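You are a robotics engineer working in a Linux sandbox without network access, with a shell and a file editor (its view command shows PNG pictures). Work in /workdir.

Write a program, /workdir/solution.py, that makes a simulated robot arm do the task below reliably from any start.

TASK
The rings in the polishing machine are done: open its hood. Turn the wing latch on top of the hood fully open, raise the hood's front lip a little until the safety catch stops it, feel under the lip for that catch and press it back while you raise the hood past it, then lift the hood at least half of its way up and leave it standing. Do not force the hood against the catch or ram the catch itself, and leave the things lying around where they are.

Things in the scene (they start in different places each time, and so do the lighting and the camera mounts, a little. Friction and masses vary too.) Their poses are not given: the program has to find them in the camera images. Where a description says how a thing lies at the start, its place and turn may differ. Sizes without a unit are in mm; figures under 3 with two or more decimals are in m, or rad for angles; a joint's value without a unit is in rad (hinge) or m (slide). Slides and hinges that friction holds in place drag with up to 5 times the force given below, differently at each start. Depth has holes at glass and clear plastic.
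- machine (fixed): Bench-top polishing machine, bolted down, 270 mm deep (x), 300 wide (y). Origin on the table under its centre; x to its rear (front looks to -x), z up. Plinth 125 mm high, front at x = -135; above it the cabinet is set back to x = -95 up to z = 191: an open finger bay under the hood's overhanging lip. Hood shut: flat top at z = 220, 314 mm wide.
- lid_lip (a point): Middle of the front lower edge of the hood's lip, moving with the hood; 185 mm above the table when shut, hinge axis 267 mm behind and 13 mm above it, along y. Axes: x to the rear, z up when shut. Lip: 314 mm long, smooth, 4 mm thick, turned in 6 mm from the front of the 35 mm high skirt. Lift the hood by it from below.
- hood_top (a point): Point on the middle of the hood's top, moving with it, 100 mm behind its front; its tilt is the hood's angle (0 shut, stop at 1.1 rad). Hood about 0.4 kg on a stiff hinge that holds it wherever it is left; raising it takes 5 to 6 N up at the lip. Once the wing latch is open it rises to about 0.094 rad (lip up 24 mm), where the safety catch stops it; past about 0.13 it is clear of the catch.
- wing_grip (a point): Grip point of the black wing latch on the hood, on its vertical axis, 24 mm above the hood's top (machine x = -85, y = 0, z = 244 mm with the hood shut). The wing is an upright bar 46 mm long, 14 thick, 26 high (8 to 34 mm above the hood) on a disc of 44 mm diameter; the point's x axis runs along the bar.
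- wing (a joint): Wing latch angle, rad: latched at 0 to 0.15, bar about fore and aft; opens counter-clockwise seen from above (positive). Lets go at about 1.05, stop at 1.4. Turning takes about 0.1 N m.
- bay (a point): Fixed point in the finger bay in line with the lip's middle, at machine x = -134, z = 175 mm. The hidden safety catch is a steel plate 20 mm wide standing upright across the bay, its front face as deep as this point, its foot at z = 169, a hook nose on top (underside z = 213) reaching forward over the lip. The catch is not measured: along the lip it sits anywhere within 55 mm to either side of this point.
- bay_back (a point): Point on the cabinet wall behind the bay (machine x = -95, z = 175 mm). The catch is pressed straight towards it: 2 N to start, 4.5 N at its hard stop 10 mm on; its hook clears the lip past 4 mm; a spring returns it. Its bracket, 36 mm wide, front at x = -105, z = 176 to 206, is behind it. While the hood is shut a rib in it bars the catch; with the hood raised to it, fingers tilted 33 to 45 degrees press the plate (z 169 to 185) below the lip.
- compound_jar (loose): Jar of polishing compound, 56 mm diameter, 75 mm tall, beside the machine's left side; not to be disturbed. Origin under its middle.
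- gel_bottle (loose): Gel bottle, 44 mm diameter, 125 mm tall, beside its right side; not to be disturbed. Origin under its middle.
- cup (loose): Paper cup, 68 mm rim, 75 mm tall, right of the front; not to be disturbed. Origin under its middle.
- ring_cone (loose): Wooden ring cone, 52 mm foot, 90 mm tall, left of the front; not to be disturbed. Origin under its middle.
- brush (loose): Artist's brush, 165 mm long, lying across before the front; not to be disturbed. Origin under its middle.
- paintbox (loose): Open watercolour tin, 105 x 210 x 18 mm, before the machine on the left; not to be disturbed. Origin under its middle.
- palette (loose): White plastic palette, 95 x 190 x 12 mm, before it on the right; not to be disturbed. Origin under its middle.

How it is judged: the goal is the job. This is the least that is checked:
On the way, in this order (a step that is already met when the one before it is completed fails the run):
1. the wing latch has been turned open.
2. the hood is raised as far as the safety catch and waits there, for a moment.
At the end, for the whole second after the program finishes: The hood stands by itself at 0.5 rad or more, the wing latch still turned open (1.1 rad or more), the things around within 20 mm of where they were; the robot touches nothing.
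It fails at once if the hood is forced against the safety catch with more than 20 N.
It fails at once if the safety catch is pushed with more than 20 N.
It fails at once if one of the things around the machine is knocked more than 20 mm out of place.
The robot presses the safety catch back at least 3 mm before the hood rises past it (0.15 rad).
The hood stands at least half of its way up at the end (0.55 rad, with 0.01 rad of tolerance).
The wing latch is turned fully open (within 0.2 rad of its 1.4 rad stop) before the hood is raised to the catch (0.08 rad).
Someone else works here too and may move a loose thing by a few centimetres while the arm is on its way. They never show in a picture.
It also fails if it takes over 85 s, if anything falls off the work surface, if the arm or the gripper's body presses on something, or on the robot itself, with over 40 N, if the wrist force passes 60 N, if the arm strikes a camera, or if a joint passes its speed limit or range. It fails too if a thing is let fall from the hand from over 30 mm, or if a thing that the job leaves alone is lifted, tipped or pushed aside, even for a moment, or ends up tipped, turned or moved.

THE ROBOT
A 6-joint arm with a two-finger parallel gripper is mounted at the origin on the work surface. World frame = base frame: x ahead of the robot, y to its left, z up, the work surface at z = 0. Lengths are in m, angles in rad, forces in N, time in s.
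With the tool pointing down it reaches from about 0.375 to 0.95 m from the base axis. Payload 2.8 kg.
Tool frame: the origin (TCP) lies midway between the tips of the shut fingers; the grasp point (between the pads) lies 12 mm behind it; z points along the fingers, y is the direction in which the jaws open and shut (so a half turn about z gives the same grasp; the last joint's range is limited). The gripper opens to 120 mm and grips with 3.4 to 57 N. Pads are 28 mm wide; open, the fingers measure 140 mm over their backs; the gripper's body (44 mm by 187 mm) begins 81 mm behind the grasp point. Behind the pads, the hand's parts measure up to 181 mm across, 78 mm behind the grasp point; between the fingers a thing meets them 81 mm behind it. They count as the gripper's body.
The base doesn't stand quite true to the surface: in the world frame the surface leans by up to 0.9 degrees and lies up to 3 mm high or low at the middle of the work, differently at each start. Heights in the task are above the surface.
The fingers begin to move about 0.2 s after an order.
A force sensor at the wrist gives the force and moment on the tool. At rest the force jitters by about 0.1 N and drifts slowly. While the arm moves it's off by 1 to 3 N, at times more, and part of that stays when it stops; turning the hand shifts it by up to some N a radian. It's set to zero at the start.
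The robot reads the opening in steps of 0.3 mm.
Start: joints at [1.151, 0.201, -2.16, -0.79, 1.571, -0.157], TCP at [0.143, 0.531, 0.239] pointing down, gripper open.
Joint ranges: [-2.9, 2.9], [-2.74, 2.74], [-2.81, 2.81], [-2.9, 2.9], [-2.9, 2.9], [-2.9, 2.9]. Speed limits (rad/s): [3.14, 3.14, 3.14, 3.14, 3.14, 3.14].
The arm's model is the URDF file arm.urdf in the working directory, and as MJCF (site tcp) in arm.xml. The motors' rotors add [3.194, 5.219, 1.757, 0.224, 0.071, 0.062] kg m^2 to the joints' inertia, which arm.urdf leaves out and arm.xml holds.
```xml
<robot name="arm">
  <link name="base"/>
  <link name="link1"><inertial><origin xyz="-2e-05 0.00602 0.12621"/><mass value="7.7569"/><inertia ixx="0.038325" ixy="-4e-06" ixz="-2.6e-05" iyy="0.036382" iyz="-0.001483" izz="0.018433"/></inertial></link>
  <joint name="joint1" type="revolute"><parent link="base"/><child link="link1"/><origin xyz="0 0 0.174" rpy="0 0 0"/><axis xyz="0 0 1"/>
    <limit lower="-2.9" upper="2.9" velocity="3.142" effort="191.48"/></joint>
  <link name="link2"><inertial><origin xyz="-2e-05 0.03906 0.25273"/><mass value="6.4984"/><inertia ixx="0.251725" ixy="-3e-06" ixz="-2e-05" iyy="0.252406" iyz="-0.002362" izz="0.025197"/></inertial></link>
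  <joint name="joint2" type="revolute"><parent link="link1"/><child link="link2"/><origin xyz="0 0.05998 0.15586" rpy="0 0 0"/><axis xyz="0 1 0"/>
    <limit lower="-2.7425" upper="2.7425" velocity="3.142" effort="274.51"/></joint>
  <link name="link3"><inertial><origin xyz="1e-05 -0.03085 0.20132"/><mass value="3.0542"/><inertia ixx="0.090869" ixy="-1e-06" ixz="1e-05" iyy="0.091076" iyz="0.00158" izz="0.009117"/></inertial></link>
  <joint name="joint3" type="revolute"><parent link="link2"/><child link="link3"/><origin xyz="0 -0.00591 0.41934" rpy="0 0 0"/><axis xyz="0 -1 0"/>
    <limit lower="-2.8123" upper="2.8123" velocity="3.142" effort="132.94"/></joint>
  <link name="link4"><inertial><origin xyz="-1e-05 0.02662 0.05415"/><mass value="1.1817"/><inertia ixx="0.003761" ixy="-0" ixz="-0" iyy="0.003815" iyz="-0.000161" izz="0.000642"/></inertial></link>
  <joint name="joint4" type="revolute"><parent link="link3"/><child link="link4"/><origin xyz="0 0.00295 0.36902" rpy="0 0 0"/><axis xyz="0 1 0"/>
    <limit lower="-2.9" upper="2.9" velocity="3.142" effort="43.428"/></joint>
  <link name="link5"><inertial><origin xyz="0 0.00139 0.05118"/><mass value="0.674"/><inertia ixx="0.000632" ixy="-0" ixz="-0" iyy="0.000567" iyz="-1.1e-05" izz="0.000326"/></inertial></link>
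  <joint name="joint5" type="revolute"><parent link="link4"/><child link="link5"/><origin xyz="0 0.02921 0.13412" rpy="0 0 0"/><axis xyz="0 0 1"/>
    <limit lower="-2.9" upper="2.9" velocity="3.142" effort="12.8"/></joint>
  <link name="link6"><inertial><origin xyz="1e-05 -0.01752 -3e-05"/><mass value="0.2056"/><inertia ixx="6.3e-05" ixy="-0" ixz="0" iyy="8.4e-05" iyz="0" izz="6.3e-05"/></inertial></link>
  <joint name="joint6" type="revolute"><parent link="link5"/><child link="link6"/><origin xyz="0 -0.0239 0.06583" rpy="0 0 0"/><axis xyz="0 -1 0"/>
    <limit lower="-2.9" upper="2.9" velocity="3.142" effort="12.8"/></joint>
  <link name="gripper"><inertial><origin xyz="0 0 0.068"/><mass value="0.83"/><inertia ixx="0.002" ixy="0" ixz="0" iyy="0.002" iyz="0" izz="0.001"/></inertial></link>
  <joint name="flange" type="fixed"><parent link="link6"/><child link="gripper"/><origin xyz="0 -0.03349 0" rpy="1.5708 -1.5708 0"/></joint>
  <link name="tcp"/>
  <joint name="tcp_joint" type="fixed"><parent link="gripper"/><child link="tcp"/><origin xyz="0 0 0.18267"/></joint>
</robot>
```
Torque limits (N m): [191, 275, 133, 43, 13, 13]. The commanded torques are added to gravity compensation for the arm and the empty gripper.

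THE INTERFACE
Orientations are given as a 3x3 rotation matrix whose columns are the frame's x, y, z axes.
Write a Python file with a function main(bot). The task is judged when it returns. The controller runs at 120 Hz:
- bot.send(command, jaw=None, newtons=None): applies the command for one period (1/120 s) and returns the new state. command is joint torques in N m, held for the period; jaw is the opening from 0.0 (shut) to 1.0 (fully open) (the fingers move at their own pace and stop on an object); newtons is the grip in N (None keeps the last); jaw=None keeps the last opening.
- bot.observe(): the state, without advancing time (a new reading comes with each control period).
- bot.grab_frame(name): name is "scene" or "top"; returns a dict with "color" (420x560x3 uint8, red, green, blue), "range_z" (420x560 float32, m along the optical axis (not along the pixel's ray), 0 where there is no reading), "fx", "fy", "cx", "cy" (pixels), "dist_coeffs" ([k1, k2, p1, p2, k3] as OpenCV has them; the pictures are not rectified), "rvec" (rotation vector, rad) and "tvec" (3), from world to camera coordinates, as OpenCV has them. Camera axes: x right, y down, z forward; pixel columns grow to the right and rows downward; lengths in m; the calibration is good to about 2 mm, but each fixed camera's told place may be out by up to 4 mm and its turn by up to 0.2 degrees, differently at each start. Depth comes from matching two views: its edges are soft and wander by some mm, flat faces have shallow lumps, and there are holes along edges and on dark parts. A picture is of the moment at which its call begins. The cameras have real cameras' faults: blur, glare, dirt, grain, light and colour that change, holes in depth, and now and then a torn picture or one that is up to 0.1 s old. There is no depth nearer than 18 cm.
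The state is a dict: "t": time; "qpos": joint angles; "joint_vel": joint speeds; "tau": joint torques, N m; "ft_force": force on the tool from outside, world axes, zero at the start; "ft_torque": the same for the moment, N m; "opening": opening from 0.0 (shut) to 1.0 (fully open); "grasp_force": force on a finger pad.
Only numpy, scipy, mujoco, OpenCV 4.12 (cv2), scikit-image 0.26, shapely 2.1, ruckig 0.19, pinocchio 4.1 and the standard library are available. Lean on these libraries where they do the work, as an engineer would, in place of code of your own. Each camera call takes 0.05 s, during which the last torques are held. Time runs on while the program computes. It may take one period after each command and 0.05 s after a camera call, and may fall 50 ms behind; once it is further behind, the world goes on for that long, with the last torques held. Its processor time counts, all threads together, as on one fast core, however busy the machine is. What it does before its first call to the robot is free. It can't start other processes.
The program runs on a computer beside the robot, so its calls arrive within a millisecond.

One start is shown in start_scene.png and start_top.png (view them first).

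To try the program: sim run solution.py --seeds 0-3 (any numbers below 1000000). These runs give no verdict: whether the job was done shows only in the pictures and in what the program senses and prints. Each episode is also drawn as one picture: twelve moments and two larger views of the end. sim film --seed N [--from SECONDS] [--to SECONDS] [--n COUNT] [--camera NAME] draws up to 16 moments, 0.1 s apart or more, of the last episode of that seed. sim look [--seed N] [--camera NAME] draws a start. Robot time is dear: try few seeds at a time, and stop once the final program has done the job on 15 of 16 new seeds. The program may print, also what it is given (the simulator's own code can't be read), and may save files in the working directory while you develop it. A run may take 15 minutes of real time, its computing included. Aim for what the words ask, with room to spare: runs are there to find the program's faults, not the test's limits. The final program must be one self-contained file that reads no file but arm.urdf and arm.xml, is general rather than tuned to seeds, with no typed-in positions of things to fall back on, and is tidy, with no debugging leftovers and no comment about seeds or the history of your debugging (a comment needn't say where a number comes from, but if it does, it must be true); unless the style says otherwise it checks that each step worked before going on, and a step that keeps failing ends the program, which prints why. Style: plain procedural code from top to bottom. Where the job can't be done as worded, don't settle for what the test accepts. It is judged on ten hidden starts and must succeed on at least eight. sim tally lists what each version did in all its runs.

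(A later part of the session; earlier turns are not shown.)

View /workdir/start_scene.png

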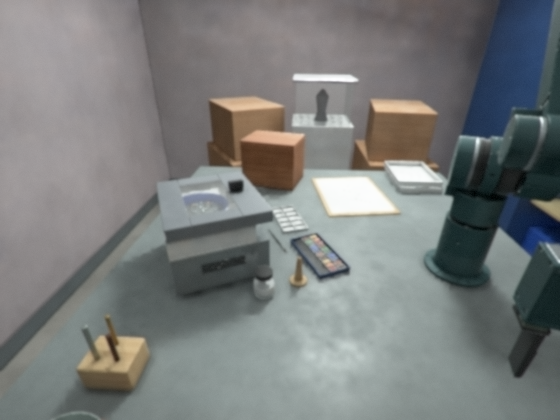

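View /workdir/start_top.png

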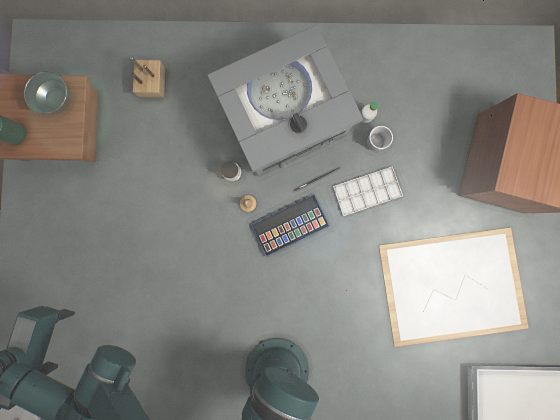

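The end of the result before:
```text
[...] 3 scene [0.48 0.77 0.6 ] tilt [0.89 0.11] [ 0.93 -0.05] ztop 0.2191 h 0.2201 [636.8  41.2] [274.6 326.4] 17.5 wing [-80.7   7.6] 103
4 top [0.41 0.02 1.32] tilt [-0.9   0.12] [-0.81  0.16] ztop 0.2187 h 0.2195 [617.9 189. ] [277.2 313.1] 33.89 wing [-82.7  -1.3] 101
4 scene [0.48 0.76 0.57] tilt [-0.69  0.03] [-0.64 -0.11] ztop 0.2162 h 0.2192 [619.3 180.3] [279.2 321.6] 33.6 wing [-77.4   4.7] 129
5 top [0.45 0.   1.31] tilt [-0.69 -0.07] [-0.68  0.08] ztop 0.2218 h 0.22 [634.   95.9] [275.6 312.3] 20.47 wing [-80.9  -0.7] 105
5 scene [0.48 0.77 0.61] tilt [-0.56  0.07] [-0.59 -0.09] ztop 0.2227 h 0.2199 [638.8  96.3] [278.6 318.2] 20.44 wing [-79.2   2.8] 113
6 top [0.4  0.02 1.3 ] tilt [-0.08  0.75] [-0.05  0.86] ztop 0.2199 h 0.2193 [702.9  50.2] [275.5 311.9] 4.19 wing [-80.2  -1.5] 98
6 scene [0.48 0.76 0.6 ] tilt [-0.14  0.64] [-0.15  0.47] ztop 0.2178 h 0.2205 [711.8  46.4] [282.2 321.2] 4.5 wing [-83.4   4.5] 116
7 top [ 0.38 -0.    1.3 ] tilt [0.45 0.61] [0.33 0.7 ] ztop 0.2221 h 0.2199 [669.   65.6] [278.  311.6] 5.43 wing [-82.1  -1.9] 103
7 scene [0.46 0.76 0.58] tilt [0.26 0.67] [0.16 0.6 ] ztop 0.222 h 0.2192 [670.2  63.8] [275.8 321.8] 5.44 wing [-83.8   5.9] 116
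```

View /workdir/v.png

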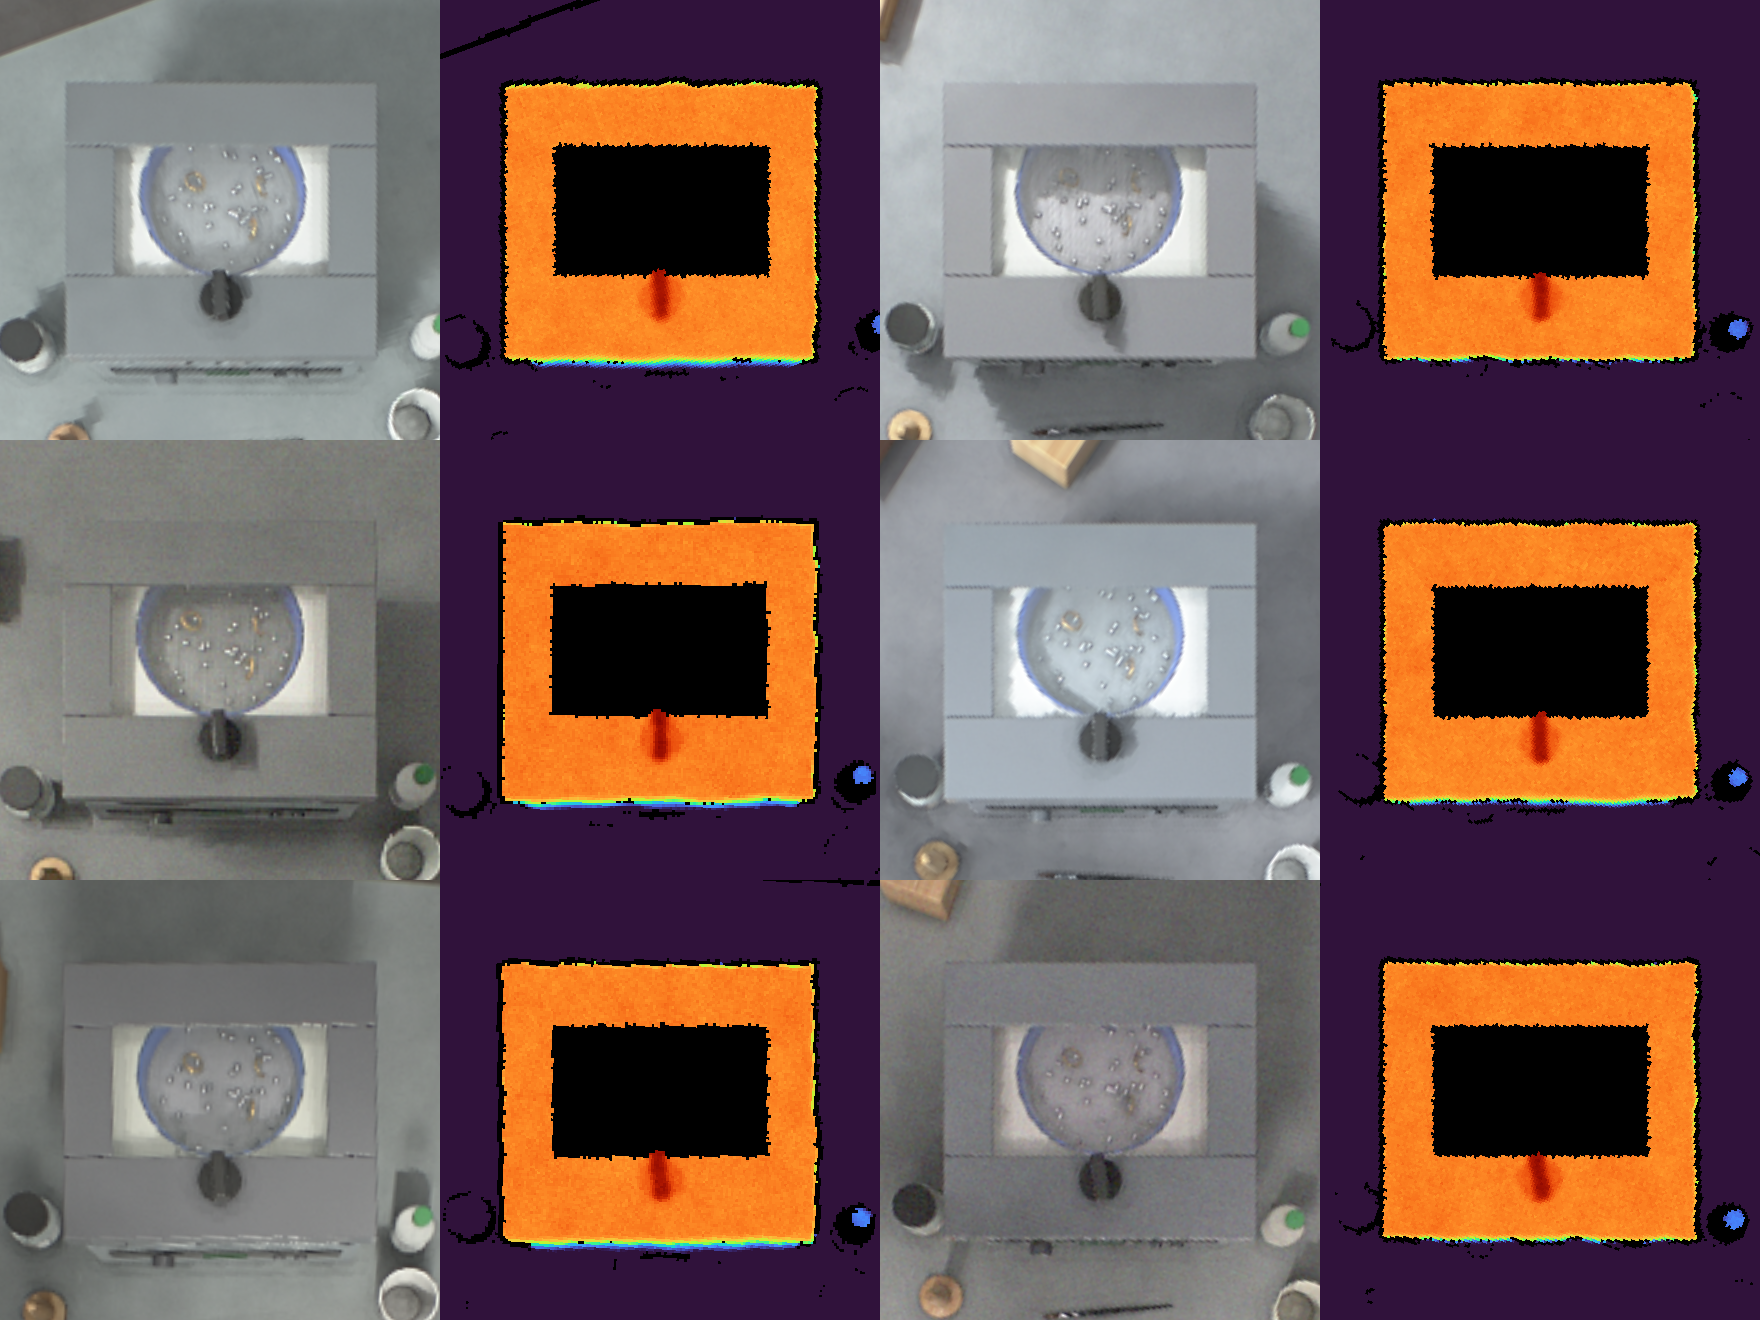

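```bash
cd /workdir; cat > kin.py <<'E'
import numpy as np, mujoco
from scipy.spatial.transform import Rotation as Rot
m=mujoco.MjModel.from_xml_path('arm.xml'); m.opt.gravity[:]=0; d=mujoco.MjData(m)
def fk(q):
    d.qpos[:]=q; mujoco.mj_kinematics(m,d); mujoco.mj_comPos(m,d)
    J=np.zeros((6,6)); mujoco.mj_jacSite(m,d,J[:3],J[3:],0)
    return d.site_xpos[0].copy(),d.site_xmat[0].reshape(3,3).copy(),J
def ik(p,R,q):
    q=np.array(q,float)
    for i in range(100):
        a,B,J=fk(q); e=np.r_[p-a,Rot.from_matrix(R@B.T).as_rotvec()]
        dq=np.linalg.solve(J.T@J+1e-5*np.eye(6),J.T@e); q+=dq*min(1,.3/max(1e-9,abs(dq).max()))
    return q,np.linalg.norm(e)
if __name__=='__main__':
    np.set_printoptions(precision=3,suppress=True)
    q0=[1.151,0.201,-2.16,-0.79,1.571,-0.157]
    print(fk(q0)[:2])
    for c,yaw in(((.718,-.049),-20.6),((.719,.073),2),((.618,.189),34),((.634,.096),20),((.6,0),0),((.6,-.15),-30)):
        Rz=Rot.from_euler('z',yaw,degrees=True).as_matrix(); o=np.r_[c,0]
        D=np.array([[1,0,0],[0,-1,0],[0,0,-1.]])
        for a in(0,1.4):
            for s in(0,np.pi):
                print('wing',a,s,*ik(o+Rz@[-.08,0,.232],Rz@Rot.from_euler('z',a+s).as_matrix()@D,[0,.3,-1.8,-.6,1.57,0]))
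        H=np.array([[0,0,1],[0,1,0],[-1,0,0.]])
        for x,z in((-.19,.17),(-.13,.17),(-.06,.38)):
          for s in(0,np.pi):
            q,e=ik(o+Rz@[x,0,z],Rz@H@Rot.from_euler('z',s).as_matrix(),[0,.3,-2.2,.6,-1.57,0]);print('  lip',q,e, d.xpos[4:7].round(2).tolist())
E
python3 kin.py
```

```text
(array([0.143, 0.531, 0.238]), array([[ 0.26 ,  0.966, -0.   ],
       [ 0.966, -0.26 , -0.   ],
       [-0.   , -0.   , -1.   ]]))
wing 0 0 [-0.167  0.395 -1.901 -0.725  1.571  0.193] 2.5816209771677336e-16
wing 0 3.141592653589793 [-0.167  0.395 -1.901 -0.725  1.571 -2.949] 2.7302706008346534e-16
wing 1.4 0 [-0.167  0.395 -1.901 -0.725  1.571 -1.207] 2.3738938363970917e-16
wing 1.4 3.141592653589793 [-0.167  0.395 -1.901 -0.725  1.571  1.934] 6.200732449910831e-16
  lip [ 0.051  0.436 -2.307  0.399 -1.161 -0.   ] 5.384191074009945e-16 [[0.32, 0.07, 0.37], [0.32, 0.1, 0.24], [0.34, 0.09, 0.17]]
  lip [ 0.051  0.436 -2.307  0.399 -1.161  3.142] 2.5492511942936373e-16 [[0.32, 0.07, 0.37], [0.32, 0.1, 0.24], [0.34, 0.09, 0.17]]
  lip [-0.014  0.5   -2.165  0.477 -1.225 -0.   ] 2.620182120252575e-16 [[0.37, 0.05, 0.37], [0.37, 0.08, 0.24], [0.39, 0.07, 0.17]]
  lip [-0.014  0.5   -2.165  0.477 -1.225  3.142] 2.0221524636552994e-16 [[0.37, 0.05, 0.37], [0.37, 0.08, 0.24], [0.39, 0.07, 0.17]]
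  lip [-0.068  0.237 -1.775  1.13  -1.279 -0.   ] 1.6750804972878875e-16 [[0.44, 0.03, 0.58], [0.44, 0.06, 0.45], [0.46, 0.05, 0.38]]
  lip [-0.068  0.237 -1.775  1.13  -1.279  3.142] 2.1506947912153313e-16 [[0.44, 0.03, 0.58], [0.44, 0.06, 0.45], [0.46, 0.05, 0.38]]
wing 0 0 [-0.025  0.394 -1.902 -0.726  1.571 -0.06 ] 4.797067116809852e-16
wing 0 3.141592653589793 [-0.025  0.394 -1.902 -0.726  1.571  3.082] 4.27202973871636e-16
wing 1.4 0 [-0.025  0.394 -1.902 -0.726  1.571 -1.46 ] 2.8838345292025597e-16
wing 1.4 3.141592653589793 [-0.025  0.394 -1.902 -0.726  1.571  1.682] 2.9675350084247456e-16
  lip [-0.099  0.389 -2.413  0.34  -1.704 -0.   ] 2.479362771389953e-16 [[0.29, 0.03, 0.37], [0.29, 0.06, 0.24], [0.31, 0.06, 0.17]]
  lip [-0.099  0.389 -2.413  0.34  -1.704 -3.142] 2.68217796381901e-16 [[0.29, 0.03, 0.37], [0.29, 0.06, 0.24], [0.31, 0.06, 0.17]]
  lip [-0.075  0.465 -2.241  0.435 -1.681 -0.   ] 2.226967893359942e-16 [[0.35, 0.03, 0.37], [0.35, 0.06, 0.24], [0.37, 0.06, 0.17]]
  lip [-0.075  0.465 -2.241  0.435 -1.681 -3.142] 1.8358508108285525e-16 [[0.35, 0.03, 0.37], [0.35, 0.06, 0.24], [0.37, 0.06, 0.17]]
  lip [-0.057  0.199 -1.823  1.119 -1.663 -0.   ] 2.381276807380278e-16 [[0.42, 0.03, 0.58], [0.42, 0.06, 0.45], [0.44, 0.06, 0.38]]
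  lip [-0.057  0.199 -1.823  1.119 -1.663 -3.142] 3.8843325356730237e-16 [[0.42, 0.03, 0.58], [0.42, 0.06, 0.45], [0.44, 0.06, 0.38]]
wing 0 0 [ 0.104  0.254 -2.112 -0.796  1.571 -0.489] 1.6184142622847344e-16
wing 0 3.141592653589793 [ 0.104  0.254 -2.112 -0.796  1.571  2.652] 6.640981326235395e-16
wing 1.4 0 [ 0.104  0.254 -2.112 -0.796  1.571 -1.889] 1.339978792448824e-16
wing 1.4 3.141592653589793 [ 0.104  0.254 -2.112 -0.796  1.571  1.252] 2.535952325170865e-16
  lip [-0.524  0.354 -2.494  0.294 -2.688 -0.   ] 4.363400344007741e-16 [[0.25, -0.08, 0.37], [0.26, -0.05, 0.24], [0.28, -0.04, 0.17]]
  lip [-0.524  0.354 -2.494  0.294 -2.688 -3.142] 3.389367370085142e-16 [[0.25, -0.08, 0.37], [0.26, -0.05, 0.24], [0.28, -0.04, 0.17]]
  lip [-0.338  0.41  -2.365  0.367 -2.502 -0.   ] 5.642597279962348e-16 [[0.3, -0.05, 0.37], [0.31, -0.02, 0.24], [0.33, -0.0, 0.17]]
  lip [-0.338  0.41  -2.365  0.367 -2.502 -3.142] 1.897780945674707e-16 [[0.3, -0.05, 0.37], [0.31, -0.02, 0.24], [0.33, -0.0, 0.17]]
  lip [-0.178  0.074 -1.969  1.098 -2.342 -0.   ] 3.983971606348269e-16 [[0.36, -0.01, 0.58], [0.37, 0.02, 0.45], [0.39, 0.03, 0.38]]
  lip [-0.178  0.074 -1.969  1.098 -2.342 -3.142] 2.794495822464588e-16 [[0.36, -0.01, 0.58], [0.37, 0.02, 0.45], [0.39, 0.03, 0.38]]
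wing 0 0 [-0.032  0.24  -2.132 -0.802  1.571 -0.381] 3.741319986019877e-16
wing 0 3.141592653589793 [-0.032  0.24  -2.132 -0.802  1.571  2.761] 2.9355087962509725e-16
wing 1.4 0 [-0.032  0.24  -2.132 -0.802  1.571 -1.781] 3.4674659807260685e-16
wing 1.4 3.141592653589793 [-0.032  0.24  -2.132 -0.802  1.571  1.361] 2.9569785165804047e-16
  lip [-0.594  0.317 -2.583  0.242 -2.513 -0.   ] 3.4364235167102573e-16 [[0.21, -0.08, 0.37], [0.23, -0.05, 0.24], [0.25, -0.04, 0.17]]
  lip [-0.594  0.317 -2.583  0.242 -2.513 -3.142] 4.499773715283684e-16 [[0.21, -0.08, 0.37], [0.23, -0.05, 0.24], [0.25, -0.04, 0.17]]
  lip [-0.411  0.38  -2.433  0.328 -2.33  -0.   ] 3.080091957377534e-16 [[0.27, -0.06, 0.37], [0.29, -0.03, 0.24], [0.31, -0.02, 0.17]]
  lip [-0.411  0.38  -2.433  0.328 -2.33  -3.142] 2.0607722749693372e-16 [[0.27, -0.06, 0.37], [0.29, -0.03, 0.24], [0.31, -0.02, 0.17]]
  lip [-0.266  0.032 -2.015  1.095 -2.186 -0.   ] 3.4375722152758058e-16 [[0.34, -0.03, 0.58], [0.35, -0.01, 0.45], [0.37, 0.0, 0.38]]
  lip [-0.266  0.032 -2.015  1.095 -2.186 -3.142] 2.30166416264508e-16 [[0.34, -0.03, 0.58], [0.35, -0.01, 0.45], [0.37, 0.0, 0.38]]
wing 0 0 [-0.167  0.153 -2.248 -0.83   1.571 -0.167] 3.62605573873139e-16
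wing 0 3.141592653589793 [-0.167  0.153 -2.248 -0.83   1.571  2.975] 2.4606642744040277e-16
wing 1.4 0 [-0.167  0.153 -2.248 -0.83   1.571 -1.567] 6.846941689556598e-16
wing 1.4 3.141592653589793 [-0.167  0.153 -2.248 -0.83   1.571  1.575] 4.743979024447504e-16
  lip [-0.532  0.248 -2.775  0.118 -2.103 -0.   ] 1.0868602548814793e-16 [[0.16, -0.03, 0.37], [0.17, -0.0, 0.24], [0.19, -0.0, 0.17]]
  lip [-0.532  0.248 -2.775  0.118 -2.103  3.142] 4.72376084951327e-16 [[0.16, -0.03, 0.37], [0.17, 0.0, 0.24], [0.19, 0.0, 0.17]]
  lip [-0.384  0.311 -2.599  0.232 -1.955 -0.   ] 2.7285572629038784e-16 [[0.22, -0.03, 0.37], [0.23, -0.0, 0.24], [0.25, -0.0, 0.17]]
  lip [-0.384  0.311 -2.599  0.232 -1.955  3.142] 3.145785392950815e-16 [[0.22, -0.03, 0.37], [0.23, 0.0, 0.24], [0.25, 0.0, 0.17]]
  lip [-0.292 -0.1   -2.141  1.101 -1.862 -0.   ] 2.9482788470439014e-16 [[0.29, -0.03, 0.58], [0.3, -0.0, 0.45], [0.32, -0.0, 0.38]]
  lip [-0.292 -0.1   -2.141  1.101 -1.862  3.142] 3.754275914717525e-16 [[0.29, -0.03, 0.58], [0.3, 0.0, 0.45], [0.32, 0.0, 0.38]]
wing 0 0 [-0.364  0.198 -2.189 -0.817  1.571  0.159] 1.8670653977139892e-16
wing 0 3.141592653589793 [-0.364  0.198 -2.189 -0.817  1.571 -2.982] 2.6879180651666614e-16
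wing 1.4 0 [-0.364  0.198 -2.189 -0.817  1.571 -1.241] 1.3253683765921122e-16
wing 1.4 3.141592653589793 [-0.364  0.198 -2.189 -0.817  1.571  1.901] 2.319447451196483e-16
  lip [-0.095  0.319 -2.579  0.244 -1.142 -0.   ] 3.799253283067642e-16 [[0.22, 0.04, 0.37], [0.23, 0.07, 0.24], [0.25, 0.05, 0.17]]
  lip [-0.095  0.319 -2.579  0.244 -1.142  3.142] 3.9140789037903176e-16 [[0.22, 0.04, 0.37], [0.23, 0.07, 0.24], [0.25, 0.05, 0.17]]
  lip [-0.186  0.373 -2.451  0.318 -1.234 -0.   ] 3.0788928735998916e-16 [[0.27, 0.01, 0.37], [0.28, 0.04, 0.24], [0.3, 0.02, 0.17]]
  lip [-0.186  0.373 -2.451  0.318 -1.234  3.142] 3.7260676618183847e-16 [[0.27, 0.01, 0.37], [0.28, 0.04, 0.24], [0.3, 0.02, 0.17]]
  lip [-0.256  0.003 -2.045  1.094 -1.303 -0.   ] 3.7967846917718087e-16 [[0.33, -0.03, 0.58], [0.34, 0.0, 0.45], [0.36, -0.01, 0.38]]
  lip [-0.256  0.003 -2.045  1.094 -1.303  3.142] 3.0074747894661926e-16 [[0.33, -0.03, 0.58], [0.34, 0.0, 0.45], [0.36, -0.01, 0.38]]
```

```bash
cd /workdir; cat > exp1.py <<'E'
import numpy as np, mujoco, pickle
from scipy.spatial.transform import Rotation as Rot
from ruckig import Ruckig, InputParameter, Trajectory
m=mujoco.MjModel.from_xml_path('arm.xml'); m.opt.gravity[:]=0; d=mujoco.MjData(m)
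def fk(q):
    d.qpos[:]=q; mujoco.mj_kinematics(m,d); mujoco.mj_comPos(m,d)
    J=np.zeros((6,6)); mujoco.mj_jacSite(m,d,J[:3],J[3:],0)
    return d.site_xpos[0].copy(),d.site_xmat[0].reshape(3,3).copy(),J
def ik(p,R,q):
    q=np.array(q,float)
    for i in range(30):
        a,B,J=fk(q); e=np.r_[p-a,Rot.from_matrix(R@B.T).as_rotvec()]
        dq=np.linalg.solve(J.T@J+1e-5*np.eye(6),J.T@e); q+=dq*min(1,.3/max(1e-9,abs(dq).max()))
    return q
D=np.array([[1,0,0],[0,-1,0],[0,0,-1.]])
qs=[0.6,.3,-1.8,-.6,1.57,0]
qa=ik([.5,.53,.42],D,qs); qb=qa+[0,0,0,0,0,1.57]
qc=ik([.5,0,.42],D,qs)
H=Rot.from_euler('y',np.radians(110)).as_matrix()
qe=ik([.43,0,.42],H,[0,.3,-2.2,.6,-1.57,0])
qf=ik([.43,0,.25],H,qe); qg=ik([.43,0.05,.27],H,qf)
print(qa,qc,qe,qf)
def main(bot):
    s=bot.observe(); log=[]; I=np.zeros(6); q=np.array(s['qpos']); M=np.zeros((6,6)); pics=[]
    W=np.array([25,25,25,30,35,35.])
    def step(qd,vd,ad,jaw=None):
        nonlocal s,I
        e=qd-s['qpos']; ev=vd-s['joint_vel']; I=I+e/120
        d.qpos[:]=s['qpos']; d.qvel[:]=vd; mujoco.mj_forward(m,d); mujoco.mj_fullM(m,M,d.qM) if False else None
        acc=ad+W**2*e+1.8*W*ev+W**2*5*I
        tau=np.zeros(6); mujoco.mj_mulM(m,d,tau,acc); tau+=d.qfrc_bias
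        s0=s; s=bot.send(tau,jaw)
        log.append(np.r_[s0['t'],qd,vd,ad,s0['qpos'],s0['joint_vel'],tau,s0['ft_force'],s0['ft_torque'],s0['opening'],s0['tau']])
    def mv(q1,T,jaw=None):
        nonlocal q
        n=int(T*120)
        for i in range(1,n+1):
            u=i/n; dq=q1-q
            step(q+dq*(10*u**3-15*u**4+6*u**5),dq*(30*u**2-60*u**3+30*u**4)/T,dq*(60*u-180*u**2+120*u**3)/T**2,jaw)
        q=q1
    def pic():
        for i in range(3): pics.append(bot.grab_frame('scene')); mv(q,.1)
    mv(qa,2.5,.3); mv(q,.7); pic(); mv(qb,1.5); mv(q,.5); pic(); mv(q,1,0); pic()
    mv(qc,2); mv(qe,3.5); mv(q,.5); mv(qf,2); mv(q,.5); mv(qg,4); mv(q,.5); mv(qf,2); mv(q,1)
    pickle.dump((np.array(log),pics),open('exp1.pkl','wb'))
E
sim run exp1.py --seeds 1
cat > pl.py <<'E'
import pickle,numpy as np,cv2
L,pics=pickle.load(open('exp1.pkl','rb'))
cv2.imwrite('v.png',np.hstack([np.mean([p['color'] for p in pics[i:i+3]],0).astype(np.uint8)[...,::-1] for i in(0,3,6)]))
import matplotlib; matplotlib.use('Agg'); import matplotlib.pyplot as plt
fig,ax=plt.subplots(5,3,figsize=(20,14)); ax=ax.ravel(); t=L[:,0]
for j in range(6):
    ax[j].plot(t,(L[:,1+j]-L[:,19+j])*1e3); ax[j].plot(t,L[:,7+j]); ax[j].grid()
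    ax[6+j].plot(L[:,25+j],L[:,31+j],'.',ms=1); ax[6+j].grid()
ax[12].plot(t,L[:,37:40]); ax[13].plot(t,L[:,40:43]); ax[14].plot(t,L[:,43])
plt.tight_layout(); plt.savefig('v2.png',dpi=80)
E
python3 pl.py
```

```text
seed 1: ran (25.02 s, 0.17 s of it while the program computed)
  peaks (forces smoothed over 0.04 s; joint_speed as a share of its limit): {'wrist_N': 1.16, 'joint_speed': 0.73}
  printed:
    [ 0.69589279  0.38913217 -1.33891296 -0.15724645  1.57079351  0.69588911] [-0.17332612 -0.16004027 -1.95987111 -0.22903515  1.57079271 -0.1733298 ] [-0.43546708 -0.25572026 -1.95669088  1.82236541 -1.97838595 -0.15780735] [-0.43546708 -0.06749238 -2.31323107  1.27759735 -1.97838595 -0.15780735]
seed 1 drawn, picture: /workdir/pics/film_9_1.png
1 run
Traceback (most recent call last):
  File "/workdir/pl.py", line 4, in <module>
    import matplotlib; matplotlib.use('Agg'); import matplotlib.pyplot as plt
    ^^^^^^^^^^^^^^^^^
ModuleNotFoundError: No module named 'matplotlib'
```

```bash
cd /workdir; cat > plot.py <<'E'
import numpy as np,cv2
COL=[(0,0,220),(0,150,0),(220,0,0),(0,150,200),(180,0,180),(100,100,100)]
def panel(x,Y,title='',w=620,h=260,dots=False):
    Y=np.asarray(Y).reshape(len(x),-1); im=np.full((h,w,3),255,np.uint8)
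    lo,hi=Y.min(),Y.max()+1e-9; X=(50+(x-x.min())/(np.ptp(x)+1e-9)*(w-60))
    for v in np.linspace(lo,hi,7):
        y=int(h-20-(v-lo)/(hi-lo)*(h-35)); cv2.line(im,(50,y),(w,y),(225,)*3); cv2.putText(im,f'{v:.3g}',(0,y+4),0,.38,(0,0,0))
    for v in np.linspace(x.min(),x.max(),11):
        u=int(50+(v-x.min())/(np.ptp(x)+1e-9)*(w-60)); cv2.line(im,(u,0),(u,h-20),(225,)*3); cv2.putText(im,f'{v:.3g}',(u-14,h-5),0,.38,(0,0,0))
    for j in range(Y.shape[1]):
        p=np.c_[X,h-20-(Y[:,j]-lo)/(hi-lo)*(h-35)].astype(np.int32)
        if dots: im[p[:,1],p[:,0]]=COL[j]
        else: cv2.polylines(im,[p],False,COL[j])
    cv2.putText(im,title,(60,12),0,.45,(0,0,0)); return im
def grid(ps,n,name):
    while len(ps)%n: ps.append(np.full_like(ps[0],255))
    cv2.imwrite(name,np.vstack([np.hstack(ps[i:i+n]) for i in range(0,len(ps),n)]))
E
cat > pl.py <<'E'
import pickle,numpy as np,cv2
from plot import *
L,pics=pickle.load(open('exp1.pkl','rb')); t=L[:,0]
ps=[panel(t,np.c_[(L[:,1+j]-L[:,19+j])*1e3,L[:,7+j]],f'err mrad {j}') for j in range(6)]
ps+=[panel(np.sign(L[:,25+j])*abs(L[:,25+j])**.5,L[:,31+j],f'tau v sqrt vel {j}',dots=True) for j in range(6)]
ps+=[panel(t,L[:,37:40]),panel(t,L[:,40:43]),panel(t,L[:,43])]
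grid(ps,3,'v2.png')
E
python3 pl.py
```

View /workdir/v.png

View /workdir/v2.png

View /workdir/pics/film_9_1.png

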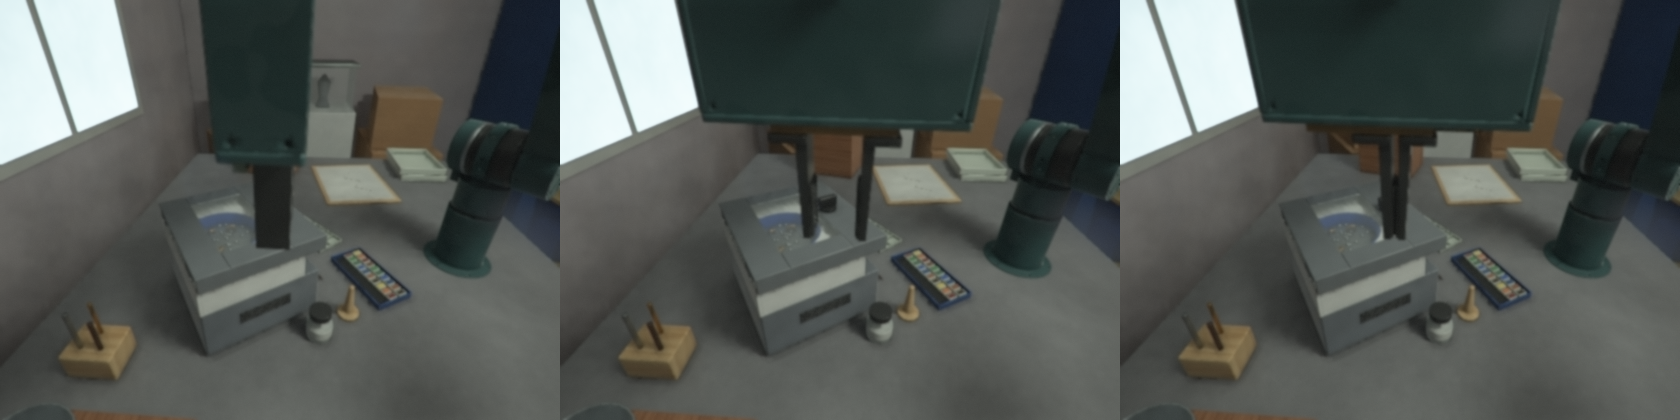

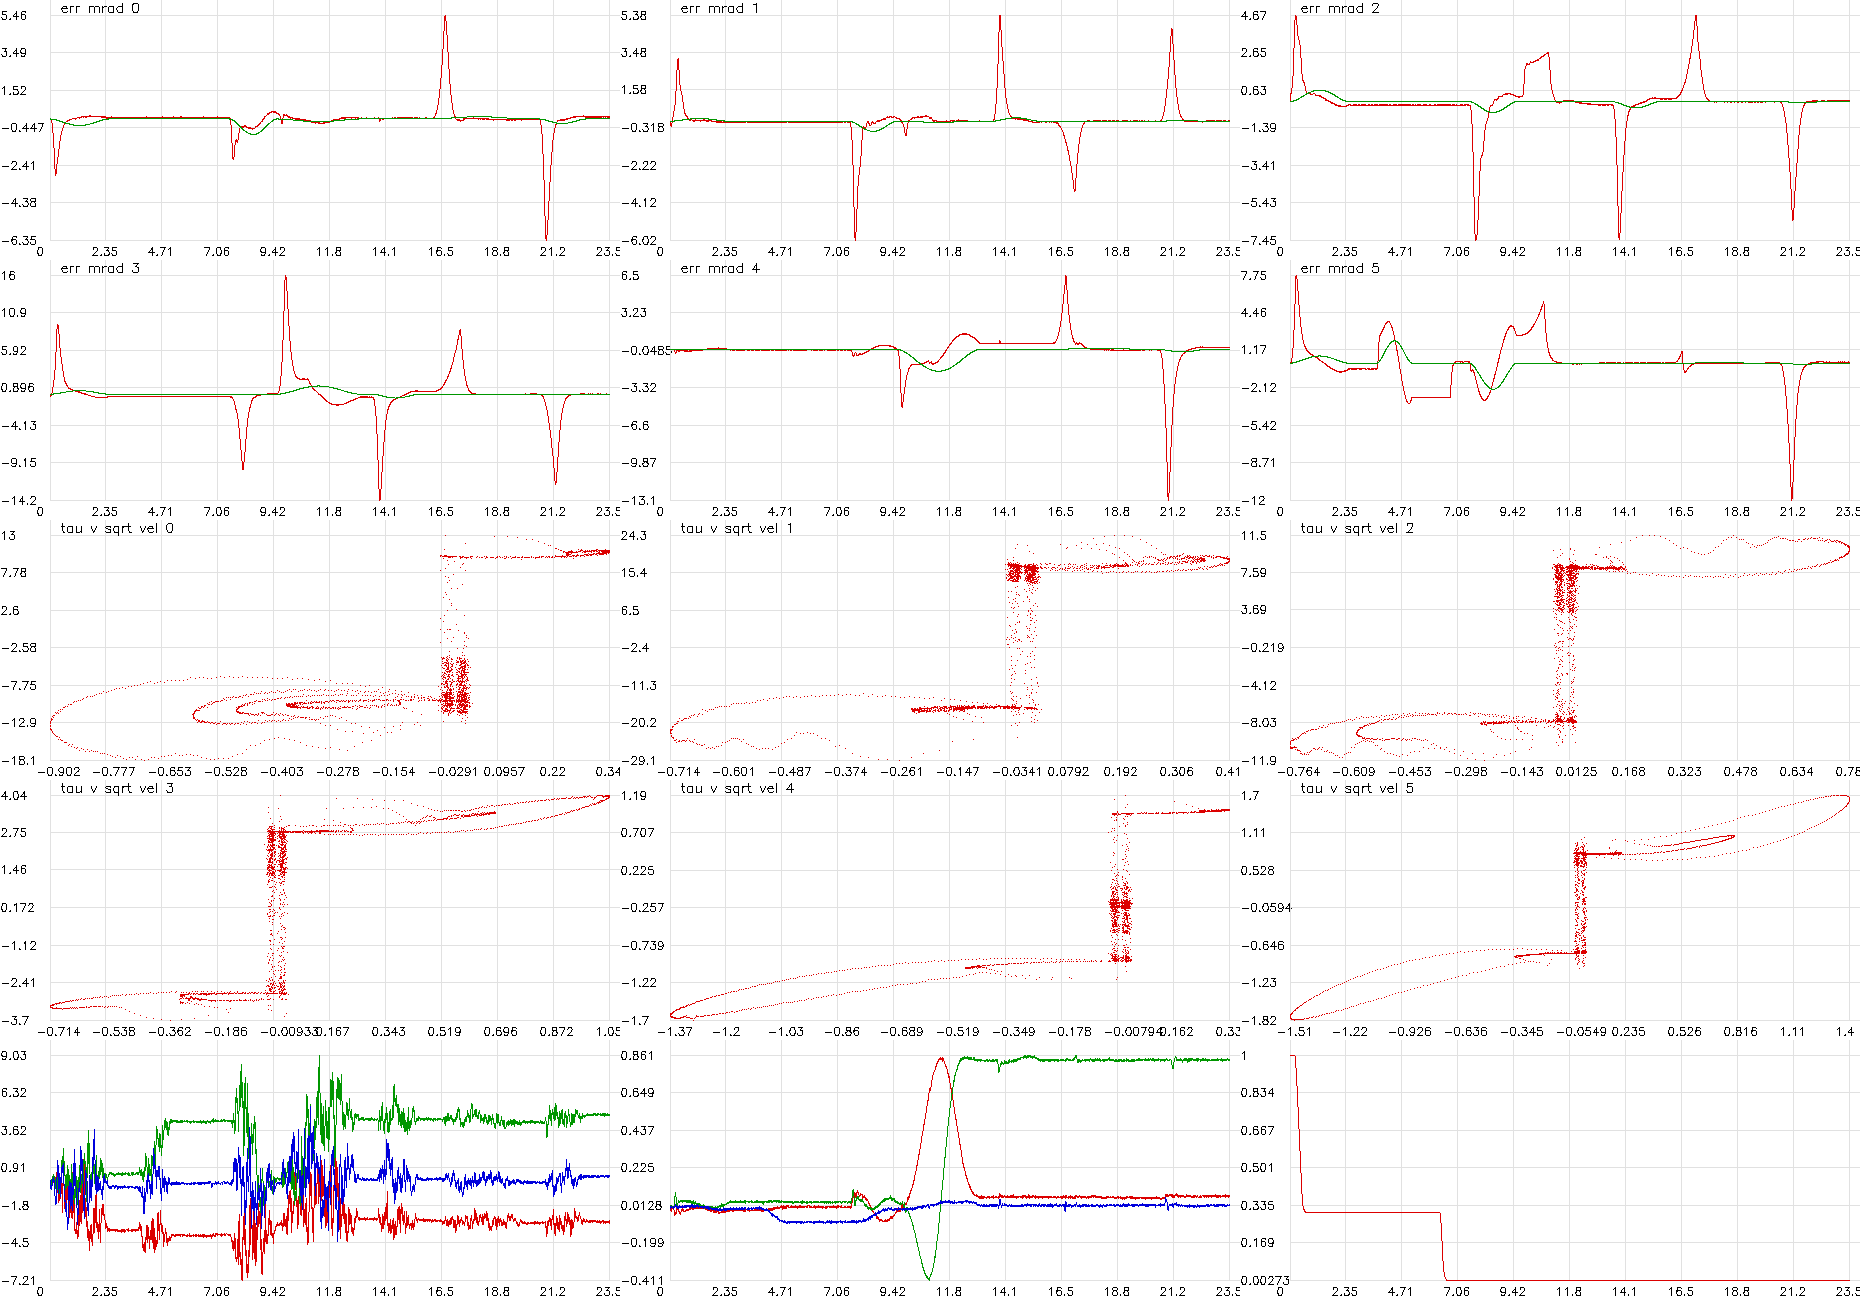

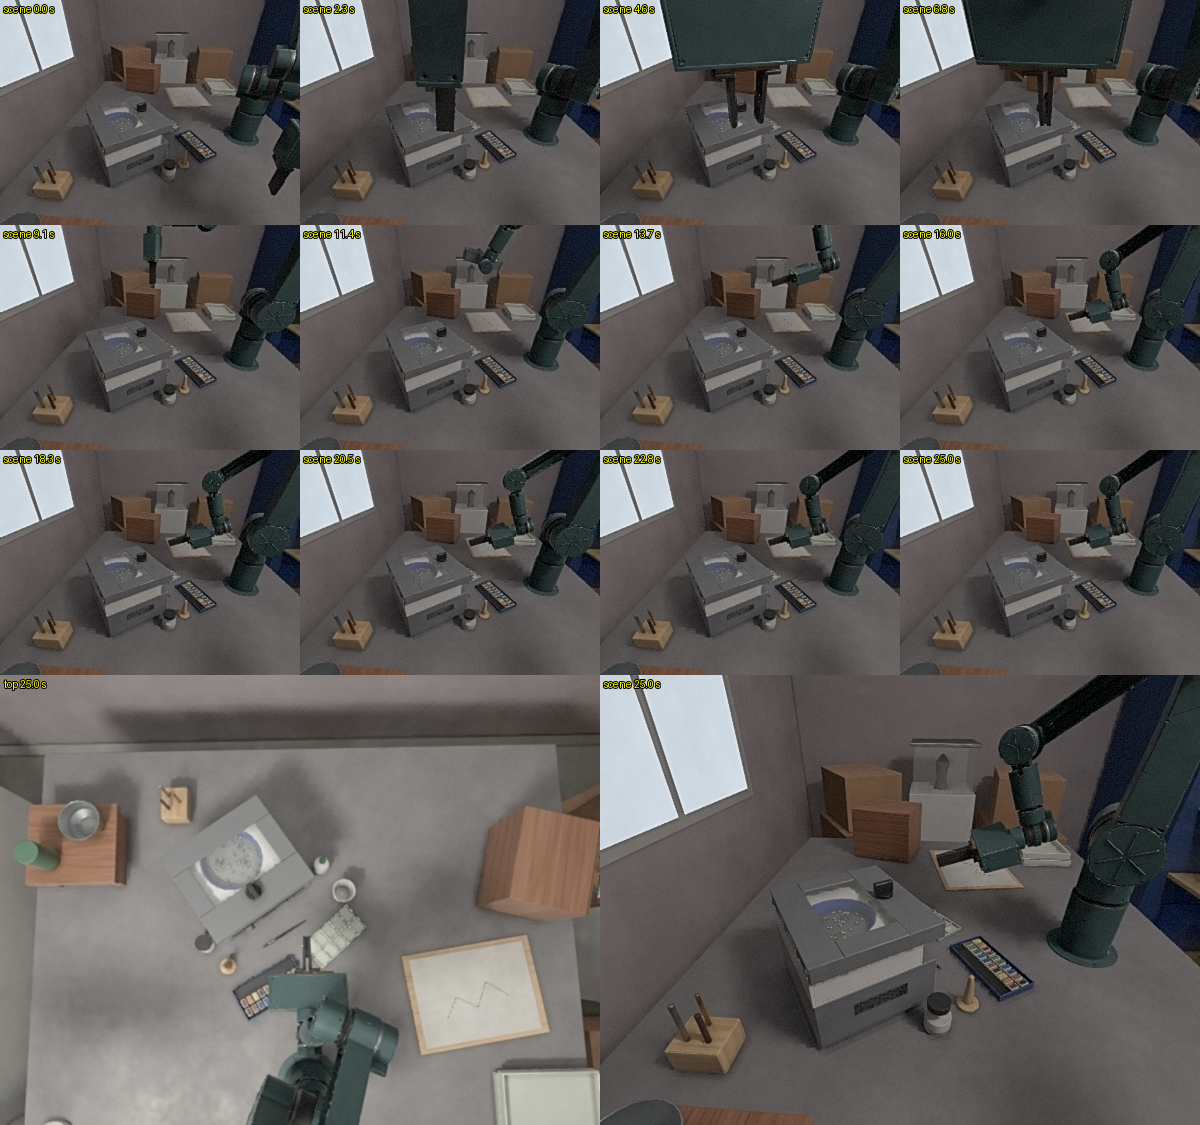

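```bash
cd /workdir; cat > idn.py <<'E'
import pickle,numpy as np,mujoco,cv2
from kin import *
from plot import *
np.set_printoptions(precision=3,suppress=True,linewidth=160)
L,pics=pickle.load(open('exp1.pkl','rb')); t=L[:,0]; q=L[:,19:25]; v=L[:,25:31]; tau=L[:,31:37]
a=np.diff(v,axis=0)*120; T=[]
for i in range(len(a)):
    d.qpos[:]=q[i]; d.qvel[:]=v[i]; mujoco.mj_forward(m,d); x=np.zeros(6); mujoco.mj_mulM(m,d,x,a[i]); T.append(x+d.qfrc_bias)
T=np.array(T)
for j in range(6):
    k=np.where((abs(v[:-1,j])>.015)&(abs(v[1:,j])>.015)&(np.diff(t)<.01))[0]; k=k[k>5]
    A=np.c_[tau[k,j],tau[k-1,j],tau[k-2,j],tau[k-3,j],np.sign(v[k,j]),v[k,j],np.ones(len(k))]
    c=np.linalg.lstsq(A,T[k,j],rcond=None)[0]
    c2=np.linalg.lstsq(A[:,4:],tau[k,j]-T[k,j],rcond=None)[0]
    print(j,c,c2)
k=(t>7.5)&(t<10.5)
print('noise',q[-60:].std(0)*1e3,v[-60:].std(0)*1e3)
ps=[panel(t[k],np.c_[tau[k,j],T[k[:-1],j]]) for j in range(3)]+[panel(t[k],np.c_[v[k,j]-L[k,7+j]]) for j in range(3)]
k=(t>16)&(t<21); ps+=[panel(t[k],L[k,37:40]),panel(t[k],L[k,40:43]-L[k,40:43][0])]
k=(t>6.4)&(t<7.4); ps+=[panel(t[k],L[k,43])]
grid(ps,3,'v2.png')
im=np.mean([p['color'] for p in pics[3:6]],0); im2=np.mean([p['color'] for p in pics[6:9]],0);im3=np.mean([p['color'] for p in pics[0:3]],0)
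cv2.imwrite('v.png',cv2.resize(np.clip(np.hstack([x[110:260,210:340,::-1] for x in(im3,im,im2)])*2.5,0,255).astype(np.uint8),None,fx=4,fy=4,interpolation=cv2.INTER_CUBIC))
E
python3 idn.py
```

View /workdir/v2.png

View /workdir/v.png

```text
0 [ 1.812 -0.817 -0.246  0.242 -9.945 -5.078  0.012] [10.021  5.201 -0.009]
1 [  1.763  -0.856  -0.263   0.27  -15.369  -9.834  -0.072] [16.827 10.916  0.078]
2 [ 1.835 -0.875 -0.344  0.382 -8.069 -3.317 -0.003] [8.087 3.333 0.001]
3 [ 1.055 -0.209  0.019 -0.193 -1.918 -0.668 -0.009] [2.855 0.996 0.017]
4 [ 1.198 -0.263 -0.034  0.027 -0.884 -0.343 -0.001] [0.953 0.37  0.001]
5 [ 1.035 -0.074 -0.009  0.011 -0.748 -0.425  0.   ] [ 0.777  0.441 -0.   ]
noise [0.01  0.011 0.01  0.01  0.009 0.01 ] [0.349 0.406 0.41  0.443 0.38  0.459]
```

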